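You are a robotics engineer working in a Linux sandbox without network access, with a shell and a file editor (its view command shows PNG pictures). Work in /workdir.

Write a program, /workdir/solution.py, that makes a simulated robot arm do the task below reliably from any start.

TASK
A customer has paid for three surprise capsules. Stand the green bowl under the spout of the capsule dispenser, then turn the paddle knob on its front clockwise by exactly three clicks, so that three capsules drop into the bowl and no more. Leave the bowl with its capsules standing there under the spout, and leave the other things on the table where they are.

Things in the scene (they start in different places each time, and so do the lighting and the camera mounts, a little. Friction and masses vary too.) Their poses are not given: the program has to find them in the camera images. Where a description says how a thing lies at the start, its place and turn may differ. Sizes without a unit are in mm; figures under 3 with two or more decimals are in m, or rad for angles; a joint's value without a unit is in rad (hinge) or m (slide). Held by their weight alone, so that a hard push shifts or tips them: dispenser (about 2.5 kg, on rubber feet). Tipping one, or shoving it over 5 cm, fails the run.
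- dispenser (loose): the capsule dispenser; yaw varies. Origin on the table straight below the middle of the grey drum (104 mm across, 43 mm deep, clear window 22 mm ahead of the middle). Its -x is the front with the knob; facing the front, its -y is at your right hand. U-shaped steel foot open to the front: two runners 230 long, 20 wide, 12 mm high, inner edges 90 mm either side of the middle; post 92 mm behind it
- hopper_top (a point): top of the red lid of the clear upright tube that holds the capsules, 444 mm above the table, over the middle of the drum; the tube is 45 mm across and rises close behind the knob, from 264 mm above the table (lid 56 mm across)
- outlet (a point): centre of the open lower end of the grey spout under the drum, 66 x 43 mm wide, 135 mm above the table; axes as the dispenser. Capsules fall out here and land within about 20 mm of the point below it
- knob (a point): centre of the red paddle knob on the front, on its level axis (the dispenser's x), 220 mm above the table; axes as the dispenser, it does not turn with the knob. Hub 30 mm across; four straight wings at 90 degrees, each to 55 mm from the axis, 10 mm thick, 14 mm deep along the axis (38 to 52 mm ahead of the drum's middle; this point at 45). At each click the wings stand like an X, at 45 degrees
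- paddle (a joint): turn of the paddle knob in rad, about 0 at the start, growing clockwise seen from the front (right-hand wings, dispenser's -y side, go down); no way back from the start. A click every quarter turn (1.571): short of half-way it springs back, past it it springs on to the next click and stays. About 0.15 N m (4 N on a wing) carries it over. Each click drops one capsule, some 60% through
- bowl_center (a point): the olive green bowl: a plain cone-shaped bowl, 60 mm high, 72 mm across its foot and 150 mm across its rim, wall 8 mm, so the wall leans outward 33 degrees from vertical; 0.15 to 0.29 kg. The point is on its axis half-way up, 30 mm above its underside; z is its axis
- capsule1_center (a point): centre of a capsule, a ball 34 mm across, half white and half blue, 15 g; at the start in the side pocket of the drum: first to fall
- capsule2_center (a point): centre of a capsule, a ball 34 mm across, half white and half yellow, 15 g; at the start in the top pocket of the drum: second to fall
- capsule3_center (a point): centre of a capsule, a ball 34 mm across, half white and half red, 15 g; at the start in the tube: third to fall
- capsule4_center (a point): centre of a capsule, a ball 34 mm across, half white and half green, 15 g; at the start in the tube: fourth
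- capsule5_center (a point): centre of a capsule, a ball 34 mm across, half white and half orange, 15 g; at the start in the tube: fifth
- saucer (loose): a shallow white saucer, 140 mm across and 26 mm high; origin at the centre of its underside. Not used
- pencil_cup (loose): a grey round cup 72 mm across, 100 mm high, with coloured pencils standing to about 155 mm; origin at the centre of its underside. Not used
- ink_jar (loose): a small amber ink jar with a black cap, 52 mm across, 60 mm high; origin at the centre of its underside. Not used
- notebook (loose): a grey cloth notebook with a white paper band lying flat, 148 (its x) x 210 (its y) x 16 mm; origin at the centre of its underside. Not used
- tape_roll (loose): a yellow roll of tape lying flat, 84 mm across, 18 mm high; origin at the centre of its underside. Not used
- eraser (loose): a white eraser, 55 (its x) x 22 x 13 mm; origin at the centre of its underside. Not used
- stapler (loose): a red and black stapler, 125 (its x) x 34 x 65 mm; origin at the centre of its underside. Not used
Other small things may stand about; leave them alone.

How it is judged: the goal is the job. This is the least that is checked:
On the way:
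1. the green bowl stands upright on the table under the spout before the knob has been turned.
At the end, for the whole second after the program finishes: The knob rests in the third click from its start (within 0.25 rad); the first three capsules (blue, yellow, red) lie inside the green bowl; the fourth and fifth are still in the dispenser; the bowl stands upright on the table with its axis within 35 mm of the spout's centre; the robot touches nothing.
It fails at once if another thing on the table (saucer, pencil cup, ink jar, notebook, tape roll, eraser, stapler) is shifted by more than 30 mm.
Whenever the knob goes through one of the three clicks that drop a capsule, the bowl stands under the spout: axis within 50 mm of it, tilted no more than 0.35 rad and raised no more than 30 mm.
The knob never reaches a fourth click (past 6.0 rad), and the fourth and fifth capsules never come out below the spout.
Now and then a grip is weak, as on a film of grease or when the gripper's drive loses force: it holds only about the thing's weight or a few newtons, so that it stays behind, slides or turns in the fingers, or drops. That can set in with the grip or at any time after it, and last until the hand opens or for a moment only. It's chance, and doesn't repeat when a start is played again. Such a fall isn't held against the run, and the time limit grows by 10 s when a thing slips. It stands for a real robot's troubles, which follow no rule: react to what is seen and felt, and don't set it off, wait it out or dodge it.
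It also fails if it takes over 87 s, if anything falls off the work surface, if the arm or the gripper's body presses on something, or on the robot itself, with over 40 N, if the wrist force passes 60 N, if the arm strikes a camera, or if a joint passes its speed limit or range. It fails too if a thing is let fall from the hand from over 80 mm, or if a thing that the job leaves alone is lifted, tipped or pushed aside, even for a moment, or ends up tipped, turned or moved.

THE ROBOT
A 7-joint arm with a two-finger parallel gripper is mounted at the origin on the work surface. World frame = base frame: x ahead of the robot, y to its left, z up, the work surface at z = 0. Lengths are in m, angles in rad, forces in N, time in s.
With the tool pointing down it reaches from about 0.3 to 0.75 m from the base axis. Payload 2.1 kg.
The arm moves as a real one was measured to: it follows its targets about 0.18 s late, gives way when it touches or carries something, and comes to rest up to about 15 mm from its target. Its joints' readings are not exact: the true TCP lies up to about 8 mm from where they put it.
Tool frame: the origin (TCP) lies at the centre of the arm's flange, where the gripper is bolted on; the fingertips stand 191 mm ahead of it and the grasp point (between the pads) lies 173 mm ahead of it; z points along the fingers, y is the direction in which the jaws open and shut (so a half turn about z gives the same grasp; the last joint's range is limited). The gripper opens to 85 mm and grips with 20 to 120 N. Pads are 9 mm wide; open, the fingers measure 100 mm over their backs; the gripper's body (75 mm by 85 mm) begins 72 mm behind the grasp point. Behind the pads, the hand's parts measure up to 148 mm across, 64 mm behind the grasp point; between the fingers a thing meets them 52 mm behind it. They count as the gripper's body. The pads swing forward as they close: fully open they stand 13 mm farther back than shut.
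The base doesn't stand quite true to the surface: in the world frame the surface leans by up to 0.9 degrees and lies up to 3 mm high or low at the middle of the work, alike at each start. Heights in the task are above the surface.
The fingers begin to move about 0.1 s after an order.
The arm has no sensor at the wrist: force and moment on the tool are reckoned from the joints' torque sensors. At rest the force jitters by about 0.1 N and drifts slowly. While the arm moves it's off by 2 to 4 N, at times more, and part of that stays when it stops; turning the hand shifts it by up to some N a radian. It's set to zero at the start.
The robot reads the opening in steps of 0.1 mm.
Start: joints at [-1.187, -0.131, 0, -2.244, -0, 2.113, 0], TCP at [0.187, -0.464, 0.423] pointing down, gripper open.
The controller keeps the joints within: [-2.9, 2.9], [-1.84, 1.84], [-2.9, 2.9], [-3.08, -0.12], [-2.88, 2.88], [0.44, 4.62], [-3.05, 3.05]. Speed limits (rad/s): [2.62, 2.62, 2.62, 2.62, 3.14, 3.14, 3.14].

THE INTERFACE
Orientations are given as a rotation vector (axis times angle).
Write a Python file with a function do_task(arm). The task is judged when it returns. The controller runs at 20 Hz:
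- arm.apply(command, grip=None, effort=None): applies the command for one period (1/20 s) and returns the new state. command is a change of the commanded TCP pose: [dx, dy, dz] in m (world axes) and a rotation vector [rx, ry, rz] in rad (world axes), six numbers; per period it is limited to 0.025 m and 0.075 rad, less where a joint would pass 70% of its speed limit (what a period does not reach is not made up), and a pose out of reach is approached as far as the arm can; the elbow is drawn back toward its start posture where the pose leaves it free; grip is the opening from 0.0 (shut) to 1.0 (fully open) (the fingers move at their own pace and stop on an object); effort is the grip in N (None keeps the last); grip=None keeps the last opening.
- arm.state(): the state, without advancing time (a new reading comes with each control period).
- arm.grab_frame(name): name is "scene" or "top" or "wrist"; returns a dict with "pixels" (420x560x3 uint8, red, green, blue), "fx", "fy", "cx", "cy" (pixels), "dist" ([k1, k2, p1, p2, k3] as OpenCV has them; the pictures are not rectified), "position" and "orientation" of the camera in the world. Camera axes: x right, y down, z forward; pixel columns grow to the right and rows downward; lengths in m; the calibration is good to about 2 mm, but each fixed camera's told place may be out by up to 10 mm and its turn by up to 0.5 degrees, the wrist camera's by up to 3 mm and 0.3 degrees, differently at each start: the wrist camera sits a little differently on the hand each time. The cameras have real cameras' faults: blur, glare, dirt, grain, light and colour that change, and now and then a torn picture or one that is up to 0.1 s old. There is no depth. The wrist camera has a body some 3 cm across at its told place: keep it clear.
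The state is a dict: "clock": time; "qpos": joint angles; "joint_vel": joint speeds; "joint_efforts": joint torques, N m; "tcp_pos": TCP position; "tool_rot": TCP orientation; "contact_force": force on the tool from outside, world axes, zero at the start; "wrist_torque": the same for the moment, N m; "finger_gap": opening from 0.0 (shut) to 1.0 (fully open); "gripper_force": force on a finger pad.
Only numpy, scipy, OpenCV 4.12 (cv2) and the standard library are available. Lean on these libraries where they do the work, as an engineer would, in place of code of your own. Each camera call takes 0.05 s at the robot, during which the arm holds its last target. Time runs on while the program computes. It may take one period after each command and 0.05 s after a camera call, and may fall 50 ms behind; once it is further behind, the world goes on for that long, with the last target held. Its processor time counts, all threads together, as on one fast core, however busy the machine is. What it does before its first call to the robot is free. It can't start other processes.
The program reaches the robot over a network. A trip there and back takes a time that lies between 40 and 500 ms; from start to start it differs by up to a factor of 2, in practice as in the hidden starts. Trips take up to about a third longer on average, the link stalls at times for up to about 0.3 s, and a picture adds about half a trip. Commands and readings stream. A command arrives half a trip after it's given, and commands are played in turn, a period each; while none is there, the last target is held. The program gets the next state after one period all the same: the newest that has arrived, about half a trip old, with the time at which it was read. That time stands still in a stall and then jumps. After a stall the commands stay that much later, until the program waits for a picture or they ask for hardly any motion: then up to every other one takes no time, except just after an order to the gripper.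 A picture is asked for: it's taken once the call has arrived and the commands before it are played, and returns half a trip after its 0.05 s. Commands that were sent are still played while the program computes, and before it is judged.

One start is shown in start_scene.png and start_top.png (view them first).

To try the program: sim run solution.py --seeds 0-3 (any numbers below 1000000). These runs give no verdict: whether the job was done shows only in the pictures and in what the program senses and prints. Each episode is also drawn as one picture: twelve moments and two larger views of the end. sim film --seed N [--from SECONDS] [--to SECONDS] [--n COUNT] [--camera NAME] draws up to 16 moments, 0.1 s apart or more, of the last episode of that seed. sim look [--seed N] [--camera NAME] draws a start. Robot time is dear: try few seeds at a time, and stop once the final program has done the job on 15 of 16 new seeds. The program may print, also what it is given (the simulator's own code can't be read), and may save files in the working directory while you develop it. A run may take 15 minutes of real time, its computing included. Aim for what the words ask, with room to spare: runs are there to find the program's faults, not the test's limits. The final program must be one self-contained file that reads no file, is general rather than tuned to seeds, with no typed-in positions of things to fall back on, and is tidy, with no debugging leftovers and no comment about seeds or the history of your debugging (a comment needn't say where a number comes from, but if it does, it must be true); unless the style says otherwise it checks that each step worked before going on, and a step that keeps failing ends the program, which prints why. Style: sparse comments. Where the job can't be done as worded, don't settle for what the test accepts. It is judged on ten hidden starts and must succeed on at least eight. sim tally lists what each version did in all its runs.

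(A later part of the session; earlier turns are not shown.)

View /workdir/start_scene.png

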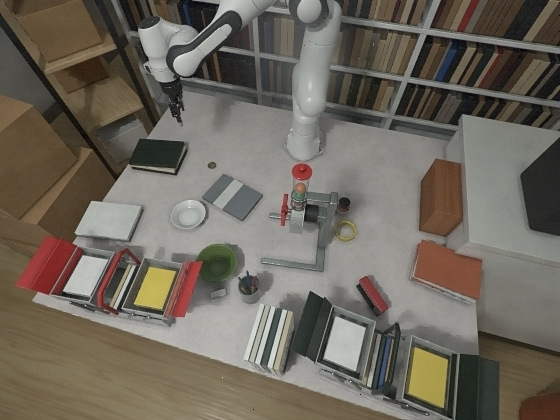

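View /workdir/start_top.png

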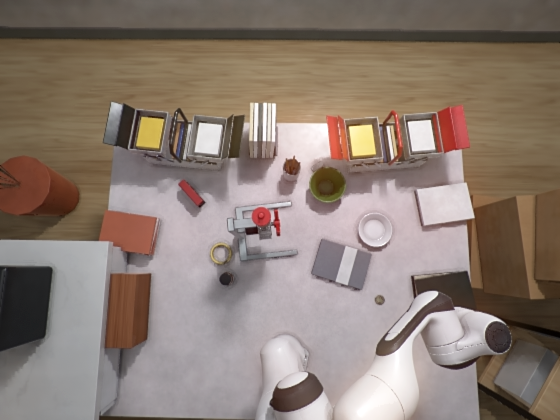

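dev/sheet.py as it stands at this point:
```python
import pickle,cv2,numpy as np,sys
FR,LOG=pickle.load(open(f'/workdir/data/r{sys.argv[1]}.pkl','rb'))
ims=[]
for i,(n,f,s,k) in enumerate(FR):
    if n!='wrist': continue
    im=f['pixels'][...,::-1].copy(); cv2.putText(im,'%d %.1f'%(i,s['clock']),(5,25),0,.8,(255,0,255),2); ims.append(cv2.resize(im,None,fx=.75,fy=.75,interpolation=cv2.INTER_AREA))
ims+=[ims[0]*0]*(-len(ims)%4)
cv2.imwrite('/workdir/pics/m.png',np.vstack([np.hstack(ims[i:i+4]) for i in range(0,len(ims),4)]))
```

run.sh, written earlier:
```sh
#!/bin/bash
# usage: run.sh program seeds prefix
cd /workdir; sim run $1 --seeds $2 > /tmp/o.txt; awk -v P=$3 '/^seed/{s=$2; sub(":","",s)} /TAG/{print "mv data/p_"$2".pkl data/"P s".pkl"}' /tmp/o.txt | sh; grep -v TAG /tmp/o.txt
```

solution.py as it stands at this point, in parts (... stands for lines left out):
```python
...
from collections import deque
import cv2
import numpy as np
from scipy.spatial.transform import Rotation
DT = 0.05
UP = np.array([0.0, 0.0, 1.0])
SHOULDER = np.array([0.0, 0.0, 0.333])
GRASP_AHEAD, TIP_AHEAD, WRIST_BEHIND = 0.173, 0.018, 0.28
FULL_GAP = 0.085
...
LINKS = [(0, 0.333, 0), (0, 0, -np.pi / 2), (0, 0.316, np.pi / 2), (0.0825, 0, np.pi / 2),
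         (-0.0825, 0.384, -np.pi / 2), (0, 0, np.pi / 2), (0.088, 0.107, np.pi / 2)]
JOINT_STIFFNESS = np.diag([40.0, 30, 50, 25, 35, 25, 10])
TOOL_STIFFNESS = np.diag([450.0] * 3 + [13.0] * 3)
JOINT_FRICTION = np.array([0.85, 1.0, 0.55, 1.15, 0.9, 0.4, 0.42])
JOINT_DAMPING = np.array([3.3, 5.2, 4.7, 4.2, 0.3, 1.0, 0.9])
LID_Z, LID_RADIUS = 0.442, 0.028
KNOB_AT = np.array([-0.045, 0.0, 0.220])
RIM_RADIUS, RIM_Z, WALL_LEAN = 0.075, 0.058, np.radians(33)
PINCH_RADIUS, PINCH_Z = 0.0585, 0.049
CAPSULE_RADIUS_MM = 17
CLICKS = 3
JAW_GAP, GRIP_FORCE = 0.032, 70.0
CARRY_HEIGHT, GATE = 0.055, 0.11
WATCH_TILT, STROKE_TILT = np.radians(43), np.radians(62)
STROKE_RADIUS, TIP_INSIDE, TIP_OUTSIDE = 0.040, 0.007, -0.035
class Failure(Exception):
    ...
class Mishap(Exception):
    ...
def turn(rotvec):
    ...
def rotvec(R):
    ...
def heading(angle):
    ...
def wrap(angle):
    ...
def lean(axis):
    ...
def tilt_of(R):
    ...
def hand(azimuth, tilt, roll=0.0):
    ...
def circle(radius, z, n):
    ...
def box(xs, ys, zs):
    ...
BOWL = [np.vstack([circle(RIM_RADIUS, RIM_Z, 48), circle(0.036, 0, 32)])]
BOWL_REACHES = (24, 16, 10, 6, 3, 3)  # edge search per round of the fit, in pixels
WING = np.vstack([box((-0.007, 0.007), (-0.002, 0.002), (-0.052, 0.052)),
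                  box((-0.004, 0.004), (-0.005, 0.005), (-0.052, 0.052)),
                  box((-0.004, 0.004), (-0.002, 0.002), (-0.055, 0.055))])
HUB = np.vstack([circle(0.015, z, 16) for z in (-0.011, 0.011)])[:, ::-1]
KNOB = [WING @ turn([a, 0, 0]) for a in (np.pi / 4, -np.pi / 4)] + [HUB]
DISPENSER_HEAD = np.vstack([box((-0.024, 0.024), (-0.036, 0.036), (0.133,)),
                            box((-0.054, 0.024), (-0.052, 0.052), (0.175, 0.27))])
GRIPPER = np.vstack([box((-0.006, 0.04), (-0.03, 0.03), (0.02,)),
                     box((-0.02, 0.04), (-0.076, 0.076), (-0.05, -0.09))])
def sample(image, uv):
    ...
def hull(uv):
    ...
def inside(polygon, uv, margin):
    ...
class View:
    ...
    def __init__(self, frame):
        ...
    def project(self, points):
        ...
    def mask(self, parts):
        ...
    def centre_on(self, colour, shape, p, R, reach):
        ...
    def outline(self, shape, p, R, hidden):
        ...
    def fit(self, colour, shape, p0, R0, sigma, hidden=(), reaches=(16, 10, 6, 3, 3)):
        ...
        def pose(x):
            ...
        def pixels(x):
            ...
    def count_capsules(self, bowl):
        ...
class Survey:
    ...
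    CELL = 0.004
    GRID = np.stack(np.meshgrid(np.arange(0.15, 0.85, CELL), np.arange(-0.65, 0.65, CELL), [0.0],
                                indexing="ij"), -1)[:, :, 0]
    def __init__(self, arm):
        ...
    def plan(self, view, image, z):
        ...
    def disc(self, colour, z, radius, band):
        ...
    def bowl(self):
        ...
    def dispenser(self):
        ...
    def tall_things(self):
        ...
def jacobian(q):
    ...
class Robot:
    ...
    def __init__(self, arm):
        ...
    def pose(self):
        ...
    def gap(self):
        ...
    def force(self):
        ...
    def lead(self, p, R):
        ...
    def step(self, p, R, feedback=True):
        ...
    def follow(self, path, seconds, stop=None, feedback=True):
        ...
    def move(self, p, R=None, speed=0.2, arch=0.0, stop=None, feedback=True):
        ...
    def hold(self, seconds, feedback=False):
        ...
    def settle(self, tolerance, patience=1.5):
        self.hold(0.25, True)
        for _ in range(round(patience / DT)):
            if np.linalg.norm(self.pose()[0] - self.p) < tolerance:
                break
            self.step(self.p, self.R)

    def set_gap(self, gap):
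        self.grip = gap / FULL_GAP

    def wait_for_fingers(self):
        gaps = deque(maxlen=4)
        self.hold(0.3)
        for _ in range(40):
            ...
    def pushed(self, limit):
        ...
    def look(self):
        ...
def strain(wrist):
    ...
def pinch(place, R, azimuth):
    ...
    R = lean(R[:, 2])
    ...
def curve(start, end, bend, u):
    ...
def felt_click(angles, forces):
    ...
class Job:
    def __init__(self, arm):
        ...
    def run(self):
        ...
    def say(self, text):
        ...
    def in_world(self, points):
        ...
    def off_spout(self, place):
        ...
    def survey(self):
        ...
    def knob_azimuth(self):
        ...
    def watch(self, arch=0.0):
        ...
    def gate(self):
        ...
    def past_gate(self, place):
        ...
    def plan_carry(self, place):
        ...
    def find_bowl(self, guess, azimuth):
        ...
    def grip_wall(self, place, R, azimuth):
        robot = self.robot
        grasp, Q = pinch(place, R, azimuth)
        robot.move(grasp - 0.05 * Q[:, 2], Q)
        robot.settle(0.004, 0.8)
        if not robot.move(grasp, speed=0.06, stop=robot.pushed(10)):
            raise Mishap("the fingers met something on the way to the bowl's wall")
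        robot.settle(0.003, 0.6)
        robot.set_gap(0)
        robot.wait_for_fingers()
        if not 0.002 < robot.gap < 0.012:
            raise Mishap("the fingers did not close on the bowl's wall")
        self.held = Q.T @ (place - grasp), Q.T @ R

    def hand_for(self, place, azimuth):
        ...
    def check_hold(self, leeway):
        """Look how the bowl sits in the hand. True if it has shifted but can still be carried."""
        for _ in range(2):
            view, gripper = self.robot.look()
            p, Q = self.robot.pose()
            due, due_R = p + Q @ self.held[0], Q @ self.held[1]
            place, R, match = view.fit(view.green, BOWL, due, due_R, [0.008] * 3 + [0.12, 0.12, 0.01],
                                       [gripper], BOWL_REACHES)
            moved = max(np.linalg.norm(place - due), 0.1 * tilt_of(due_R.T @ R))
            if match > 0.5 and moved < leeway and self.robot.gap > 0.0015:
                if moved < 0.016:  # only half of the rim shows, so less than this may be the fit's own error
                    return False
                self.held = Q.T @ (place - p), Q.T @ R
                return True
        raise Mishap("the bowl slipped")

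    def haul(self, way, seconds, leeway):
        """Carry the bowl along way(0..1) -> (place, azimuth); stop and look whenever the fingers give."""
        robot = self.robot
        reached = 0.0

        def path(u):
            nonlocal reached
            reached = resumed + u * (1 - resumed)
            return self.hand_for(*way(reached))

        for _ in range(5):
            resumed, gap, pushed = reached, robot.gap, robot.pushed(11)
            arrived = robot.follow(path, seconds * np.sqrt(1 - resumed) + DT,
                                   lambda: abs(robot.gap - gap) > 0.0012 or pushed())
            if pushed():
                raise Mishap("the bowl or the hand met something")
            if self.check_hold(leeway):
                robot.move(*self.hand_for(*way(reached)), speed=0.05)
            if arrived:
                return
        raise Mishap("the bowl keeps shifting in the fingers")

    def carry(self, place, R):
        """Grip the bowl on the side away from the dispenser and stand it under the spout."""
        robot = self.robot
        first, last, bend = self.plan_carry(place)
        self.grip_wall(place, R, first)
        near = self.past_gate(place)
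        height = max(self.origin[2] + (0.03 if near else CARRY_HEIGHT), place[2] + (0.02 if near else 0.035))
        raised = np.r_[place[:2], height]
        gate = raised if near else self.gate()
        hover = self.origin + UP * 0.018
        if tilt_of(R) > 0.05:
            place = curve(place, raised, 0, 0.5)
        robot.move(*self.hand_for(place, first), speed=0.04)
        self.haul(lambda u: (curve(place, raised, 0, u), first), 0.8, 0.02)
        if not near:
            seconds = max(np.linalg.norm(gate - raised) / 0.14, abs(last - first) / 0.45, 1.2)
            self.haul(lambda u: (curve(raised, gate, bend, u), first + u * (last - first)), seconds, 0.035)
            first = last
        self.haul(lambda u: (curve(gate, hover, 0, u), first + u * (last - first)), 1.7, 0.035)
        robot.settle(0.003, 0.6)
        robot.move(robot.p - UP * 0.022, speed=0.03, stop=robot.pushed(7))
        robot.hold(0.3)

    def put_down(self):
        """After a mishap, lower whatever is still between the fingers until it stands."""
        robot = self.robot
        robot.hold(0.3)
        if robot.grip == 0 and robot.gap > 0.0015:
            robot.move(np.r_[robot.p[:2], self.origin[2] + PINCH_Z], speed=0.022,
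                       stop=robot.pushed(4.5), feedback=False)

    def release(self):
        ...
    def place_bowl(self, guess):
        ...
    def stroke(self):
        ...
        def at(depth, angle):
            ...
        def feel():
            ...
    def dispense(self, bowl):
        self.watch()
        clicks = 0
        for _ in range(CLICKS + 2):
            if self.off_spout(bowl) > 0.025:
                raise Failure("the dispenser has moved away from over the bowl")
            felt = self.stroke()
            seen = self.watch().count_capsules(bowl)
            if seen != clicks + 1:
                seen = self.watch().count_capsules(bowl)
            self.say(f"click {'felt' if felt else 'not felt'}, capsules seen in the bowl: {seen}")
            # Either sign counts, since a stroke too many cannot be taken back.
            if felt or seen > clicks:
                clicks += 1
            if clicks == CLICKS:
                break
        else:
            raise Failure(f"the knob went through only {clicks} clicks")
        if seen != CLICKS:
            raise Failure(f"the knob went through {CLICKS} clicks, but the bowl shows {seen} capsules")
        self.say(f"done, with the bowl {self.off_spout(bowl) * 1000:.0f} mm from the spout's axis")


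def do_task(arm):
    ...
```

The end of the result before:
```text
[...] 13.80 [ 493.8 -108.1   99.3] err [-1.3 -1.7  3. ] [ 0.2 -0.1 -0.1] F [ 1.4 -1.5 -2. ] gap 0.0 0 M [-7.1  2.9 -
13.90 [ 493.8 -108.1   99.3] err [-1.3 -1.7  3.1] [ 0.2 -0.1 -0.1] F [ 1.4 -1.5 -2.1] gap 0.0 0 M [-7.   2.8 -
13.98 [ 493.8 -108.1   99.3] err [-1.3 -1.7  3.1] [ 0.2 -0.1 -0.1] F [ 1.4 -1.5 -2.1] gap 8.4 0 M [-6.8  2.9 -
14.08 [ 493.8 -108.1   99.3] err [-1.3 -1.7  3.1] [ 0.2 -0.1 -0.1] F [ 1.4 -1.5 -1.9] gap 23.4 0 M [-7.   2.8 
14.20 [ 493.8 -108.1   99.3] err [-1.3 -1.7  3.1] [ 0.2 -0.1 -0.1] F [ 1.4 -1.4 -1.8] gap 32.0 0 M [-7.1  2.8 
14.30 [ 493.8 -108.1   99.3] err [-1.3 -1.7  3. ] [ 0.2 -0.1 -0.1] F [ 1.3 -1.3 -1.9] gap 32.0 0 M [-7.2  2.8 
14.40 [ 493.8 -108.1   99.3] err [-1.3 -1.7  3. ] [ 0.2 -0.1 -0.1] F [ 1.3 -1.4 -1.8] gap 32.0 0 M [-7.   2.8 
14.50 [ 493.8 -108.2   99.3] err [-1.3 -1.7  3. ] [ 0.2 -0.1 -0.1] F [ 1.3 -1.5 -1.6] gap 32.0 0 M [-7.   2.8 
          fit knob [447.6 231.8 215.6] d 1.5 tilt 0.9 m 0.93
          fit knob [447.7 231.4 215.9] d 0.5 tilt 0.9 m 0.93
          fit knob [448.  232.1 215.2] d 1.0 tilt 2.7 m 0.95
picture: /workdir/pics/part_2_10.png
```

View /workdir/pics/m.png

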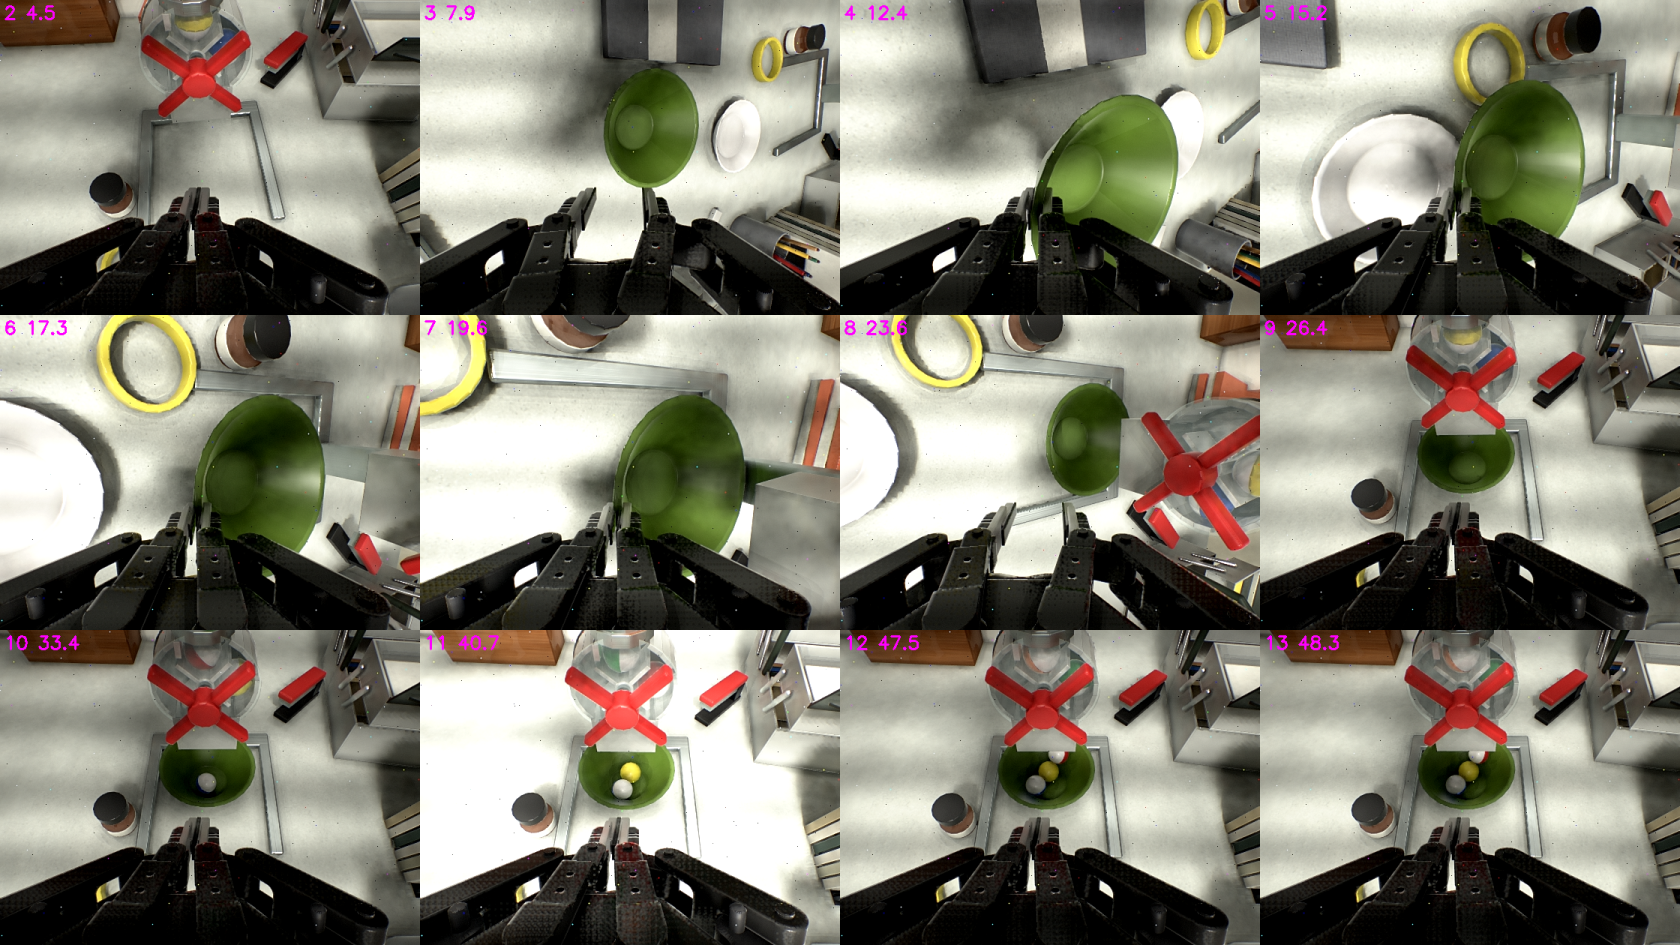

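```bash
cd /workdir; python3 - <<'E'
import re,numpy as np,pickle,sys
sys.path.insert(0,'.')
from solution import *
np.set_printoptions(precision=1,suppress=True,linewidth=200)
for k in [20,21,22,23,25,26,27,910,911,912]:
    FR,LOG=pickle.load(open(f'data/r{k}.pkl','rb'))
    W=[(View(f),s) for n,f,s,i in FR if n=='wrist']
    def tp(s): R=turn(s['tool_rot']); return s['tcp_pos']+R[:,2]*GRASP_AHEAD,R
    v,s=W[0]; p,R=tp(s); az=np.arctan2(R[1,2],R[0,2]); kn=p+.114*heading(az); Q=turn(UP*az)
    kn=v.centre_on(v.red,KNOB,kn,Q,70); kn,Q,m=v.fit(v.red,KNOB,kn,Q,[.02]*3+[.03,.03,.12],[GRIPPER@R.T+p]); Q=turn(UP*np.arctan2(Q[1,0],Q[0,0])); o=kn-Q@KNOB_AT
    out=[]
    for v,s in W[2:]:
        p,R=tp(s)
        if s['finger_gap']>.3 and np.linalg.norm((p-o)[:2])<.2 or s['finger_gap']<.01 and abs(R[2,1])<.2:
            b,B,m=v.fit(v.green,BOWL,v.centre_on(v.green,BOWL,o,np.eye(3),60),np.eye(3),[.03]*3+[.2,.2,.01],[GRIPPER@R.T+p,DISPENSER_HEAD@Q.T+o],BOWL_REACHES); out.append((b-o)@Q*1000)
            if s['finger_gap']<.01: break
    i=[i for i in range(1,len(LOG)) if LOG[i][4]>0 and LOG[i-1][4]==0 and LOG[i][3]['gripper_force']>20][-1]
    print(k,*out,'| release at',(tp(LOG[i][3])[0]-o)@Q*1000,LOG[i][3]['contact_force']-LOG[i-25][3]['contact_force'])
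E
```

```text
20 [-1.8  2.3 -1.3] [-2.2  4.6 -2.7] | release at [-60.9   1.2  49.3] [-1.2 -2.   9. ]
21 [ 0.9 -0.1 -2.9] [-0.8 -1.3 -3.6] | release at [-58.4   2.9  46.4] [-2.  -1.3  1.4]
22 [ 0.  -4.5 -3.5] [-2.8 -3.9 -4.3] | release at [-59.6   0.8  47.6] [-0.3  1.1 -0.9]
23 [ 2.4 -1.6 -1.6] [ 0.   0.3 -4.3] | release at [-59.   -0.7  48.9] [-1.  -1.2  1.8]
25 [-0.3 -3.2 -3.9] [ 1.2  1.5 -4.3] | release at [-57.8   0.2  48.2] [0.1 0.2 1.6]
26 [-1.  -2.6 -1.4] [-3.3  3.2 -3.7] | release at [-57.8   0.3  48.1] [-0.5  1.4  1. ]
27 [ 2.3  0.8 -1.2] [ 0.6 -1.8 -3.5] | release at [-57.4   1.1  47.8] [ 0.3 -0.9  0.3]
910 [15.1 -5.2 -3.2] [ 1.4  0.4 -2.5] [ 0.3  4.7 -4. ] | release at [-54.8  -5.2  52.1] [0.2 1.7 0.4]
911 [11.4  3.7 -2.2] [ 5.6  2.2 -4. ] | release at [-66.1   8.7  60.5] [-4.4 -2.4 12.8]
912 [11.   2.1 -4.4] [11.5  3.5 -5. ] | release at [-60.3  -2.1  61.9] [-1.7 -3.9  9.3]
```

```bash
cd /workdir; python3 - <<'E'
s=open('solution.py').read()
def rep(a,b):
    global s
    assert s.count(a)==1,a
    s=s.replace(a,b)
rep("""    def set_gap(self, gap):
""","""    def lower(self, depth):
        \"\"\"Go down until something resists, then take the pressure off.\"\"\"
        pushed = self.pushed(5)
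        self.move(self.p - UP * depth, speed=0.024, stop=pushed, feedback=False)
        self.hold(0.3)
        if pushed():
            self.move(self.pose()[0], speed=0.04, feedback=False)

    def set_gap(self, gap):
""")
rep("""        robot.move(robot.p - UP * 0.022, speed=0.03, stop=robot.pushed(7))
        robot.hold(0.3)
""","""        robot.lower(0.023)
""")
rep("""            robot.move(np.r_[robot.p[:2], self.origin[2] + PINCH_Z], speed=0.022,
                       stop=robot.pushed(4.5), feedback=False)
""","""            robot.lower(max(robot.p[2] - self.origin[2] - PINCH_Z, 0))
""")
rep("""        robot.settle(0.003, 0.6)
        robot.set_gap(0)
""","""        robot.settle(0.003, 0.6)
        self.blocked = robot.pushed(14)
        robot.set_gap(0)
""")
rep("""            resumed, gap, pushed = reached, robot.gap, robot.pushed(11)
            arrived = robot.follow(path, seconds * np.sqrt(1 - resumed) + DT,
                                   lambda: abs(robot.gap - gap) > 0.0012 or pushed())
            if pushed():
""","""            resumed = reached
            arrived = robot.follow(path, seconds * np.sqrt(1 - resumed) + DT,
                                   lambda: self.fingers_gave() or self.blocked())
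            if not arrived and self.blocked():
""")
rep("""        self.held = Q.T @ (place - grasp), Q.T @ R
""","""        self.held, self.held_gap = (Q.T @ (place - grasp), Q.T @ R), robot.gap

    def fingers_gave(self):
        return abs(self.robot.gap - self.held_gap) > 0.0012
""")
rep("""                if moved < 0.016:  # only half of the rim shows, so less than this may be the fit's own error
                    return False
                self.held = Q.T @ (place - p), Q.T @ R
                return True
""","""                # Only half of the rim shows, so a small difference alone may be the fit's own error.
                if moved < 0.016 and not self.fingers_gave():
                    return False
                self.held, self.held_gap = (Q.T @ (place - p), Q.T @ R), self.robot.gap
                return True
""")
rep("""        height = max(self.origin[2] + (0.03 if near else CARRY_HEIGHT), place[2] + (0.02 if near else 0.035))
""","""        height = max(self.origin[2] + (0.022 if near else CARRY_HEIGHT), place[2] + (0.02 if near else 0.035))
""")
rep("""                seen = self.watch().count_capsules(bowl)
            self.say""","""                self.robot.move(self.robot.p - UP * 0.06)  # to see farther under the spout
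                seen = self.robot.look()[0].count_capsules(bowl)
            self.say""")
open('solution.py','w').write(s)
E
inj(){ (cat solution.py dev/rec.py; echo "TRIG=$2"; cat dev/inj.py) > dev/full.py; dev/run.sh dev/full.py $1 i | grep -v "fit knob\|printed"; }
inj 10 0.4; sed -i "s/_J\['n'\]=8/_J['n']=14/; s/grip=0.2/grip=0.35/" dev/inj.py; inj 4 0.36; inj 11 0.21
```

```text
seed 10: ran (58.72 s, 0.06 s of it while the program computed)
  peaks (forces smoothed over 0.04 s; joint_speed as a share of its limit): {'wrist_N': 9.88, 'joint_speed': 0.4}
          fit bowl [ 474.7 -257.3   -9.2] d 2.9 tilt 1.1 m 1.00
          fit bowl [ 463.5 -255.6   57.1] d 6.7 tilt 0.7 m 1.00
    INJECT at 17.2667
          fit bowl [442.   25.   42.5] d 13.6 tilt 7.9 m 1.00
          fit bowl [415.3 178.5  46.3] d 6.2 tilt 1.0 m 1.00
          fit bowl [469.9 273.5  11.6] d 4.2 tilt 0.9 m 1.00
          fit bowl [470.3 281.2  -8.4] d 14.4 tilt 0.9 m 1.00
     31.1 s  the bowl is 11 mm from the spout's axis, tilted 1 degrees
     41.8 s  click felt, capsules seen in the bowl: 1
     49.9 s  click felt, capsules seen in the bowl: 2
     57.2 s  click felt, capsules seen in the bowl: 3
     57.2 s  done, with the bowl 10 mm from the spout's axis
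seed 10 drawn, picture: /workdir/pics/film_50_10.png
1 run
seed 4: ran (53.88 s, 0.09 s of it while the program computed)
  peaks (forces smoothed over 0.04 s; joint_speed as a share of its limit): {'wrist_N': 5.35, 'joint_speed': 0.4}
          fit bowl [ 427.9 -266.9   -8.2] d 4.9 tilt 0.9 m 1.00
          fit bowl [ 434.3 -263.2   52.3] d 7.1 tilt 1.5 m 1.00
    INJECT at 15.4
          fit bowl [525.8  -6.9  44.6] d 17.0 tilt 23.2 m 0.62
          fit bowl [535.5  23.5  39.5] d 19.5 tilt 4.9 m 0.90
          fit bowl [565.6 106.8  46.5] d 5.5 tilt 1.3 m 0.92
          fit bowl [594.3 211.4  10.4] d 6.4 tilt 1.6 m 0.92
          fit bowl [591.2 201.5  -8.7] d 7.7 tilt 1.1 m 1.00
     27.6 s  the bowl is 9 mm from the spout's axis, tilted 1 degrees
     38.0 s  click felt, capsules seen in the bowl: 1
     45.3 s  click felt, capsules seen in the bowl: 2
     52.4 s  click felt, capsules seen in the bowl: 3
     52.4 s  done, with the bowl 9 mm from the spout's axis
seed 4 drawn, picture: /workdir/pics/film_51_4.png
1 run
seed 11: ran (50.47 s, 0.06 s of it while the program computed)
  peaks (forces smoothed over 0.04 s; joint_speed as a share of its limit): {'wrist_N': 13.35, 'joint_speed': 0.36}
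          fit bowl [503.4 -48.3  -6.9] d 4.8 tilt 0.5 m 1.00
          fit bowl [510.  -38.9  49.7] d 12.9 tilt 3.1 m 0.99
    INJECT at 13.6167
          fit bowl [413.6  77.8  43.4] d 29.0 tilt 9.5 m 0.95
          fit bowl [382.8  90.3  41.8] d 7.7 tilt 0.9 m 1.00
          fit bowl [416.1 193.3  10.2] d 6.0 tilt 1.6 m 1.00
          fit bowl [416.7 198.2  -4. ] d 14.5 tilt 1.0 m 1.00
     24.4 s  the bowl is 9 mm from the spout's axis, tilted 1 degrees
     34.5 s  click felt, capsules seen in the bowl: 1
     41.7 s  click felt, capsules seen in the bowl: 2
     49.0 s  click felt, capsules seen in the bowl: 3
     49.0 s  done, with the bowl 9 mm from the spout's axis
seed 11 drawn, picture: /workdir/pics/film_52_11.png
1 run
```

```bash
cd /workdir; inj(){ (cat solution.py dev/rec.py; echo "TRIG=$2"; cat dev/inj.py) > dev/full.py; dev/run.sh dev/full.py $1 i | grep -v "fit knob\|printed"; }
sed -i "s/_J\['n'\]=14/_J['n']=40/; s/grip=0.35/grip=0.55/" dev/inj.py; inj 4 0.43; inj 12 0.42; cp data/i4.pkl data/r904.pkl; cp data/i12.pkl data/r912.pkl; python3 dev/sheet.py 904; cp pics/m.png pics/m0.png; python3 dev/sheet.py 912
```

View /workdir/pics/m0.png

View /workdir/pics/m.png

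```text
seed 4: ran (65.86 s, 0.05 s of it while the program computed)
  peaks (forces smoothed over 0.04 s; joint_speed as a share of its limit): {'wrist_N': 10.71, 'joint_speed': 0.43}
          fit bowl [ 428.  -266.7   -8.3] d 5.1 tilt 0.8 m 1.00
          fit bowl [ 434.3 -262.9   52.6] d 7.2 tilt 1.6 m 1.00
    INJECT at 15.0
          fit bowl [502.9 -61.1  56.4] d 2.2 tilt 3.6 m 0.03
          fit bowl [503.4 -66.4  50. ] d 6.3 tilt 5.1 m 0.06
     16.9 s  the bowl slipped
          fit bowl [495.7 -52.3   9.4] d 42.3 tilt 32.1 m 1.00
     22.7 s  the bowl is 280 mm from the spout's axis, tilted 32 degrees
          fit bowl [494.4 -49.   49.9] d 4.8 tilt 3.1 m 1.00
          fit bowl [571.3 104.2  50.8] d 4.8 tilt 2.5 m 1.00
          fit bowl [594.2 211.6  16.6] d 5.3 tilt 2.4 m 1.00
          fit bowl [595.6 210.   -8.9] d 4.1 tilt 1.0 m 1.00
     40.0 s  the bowl is 1 mm from the spout's axis, tilted 1 degrees
     50.2 s  click felt, capsules seen in the bowl: 1
     57.2 s  click felt, capsules seen in the bowl: 2
     64.4 s  click felt, capsules seen in the bowl: 3
     64.4 s  done, with the bowl 1 mm from the spout's axis
seed 4 drawn, picture: /workdir/pics/film_53_4.png
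1 run
seed 12: ran (59.75 s, 0.09 s of it while the program computed)
  peaks (forces smoothed over 0.04 s; joint_speed as a share of its limit): {'wrist_N': 5.06, 'joint_speed': 0.36}
          fit bowl [ 465.6 -299.9   -4.3] d 6.2 tilt 1.1 m 0.99
          fit bowl [ 471.8 -294.6   51.2] d 9.6 tilt 2.1 m 0.99
    INJECT at 14.0833
          fit bowl [ 495.5 -105.6   57.5] d 7.7 tilt 9.4 m 0.18
          fit bowl [ 494.9 -105.7   56.5] d 7.5 tilt 8.9 m 0.17
     15.7 s  the bowl slipped
          fit bowl [520.1 -79.5  -7. ] d 27.2 tilt 9.5 m 0.70
     20.2 s  the bowl is 277 mm from the spout's axis, tilted 10 degrees
          fit bowl [513.7 -78.7  66.8] d 14.3 tilt 3.0 m 0.97
          fit bowl [504.7  93.9  66.2] d 14.8 tilt 3.2 m 0.98
          fit bowl [498.9 201.   27.2] d 12.5 tilt 4.1 m 0.83
          fit bowl [501.4 187.1  -5.7] d 3.3 tilt 0.9 m 1.00
     35.0 s  the bowl is 10 mm from the spout's axis, tilted 1 degrees
     44.6 s  click felt, capsules seen in the bowl: 1
     51.5 s  click felt, capsules seen in the bowl: 2
     58.3 s  click felt, capsules seen in the bowl: 3
     58.3 s  done, with the bowl 10 mm from the spout's axis
seed 12 drawn, picture: /workdir/pics/film_54_12.png
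1 run
```

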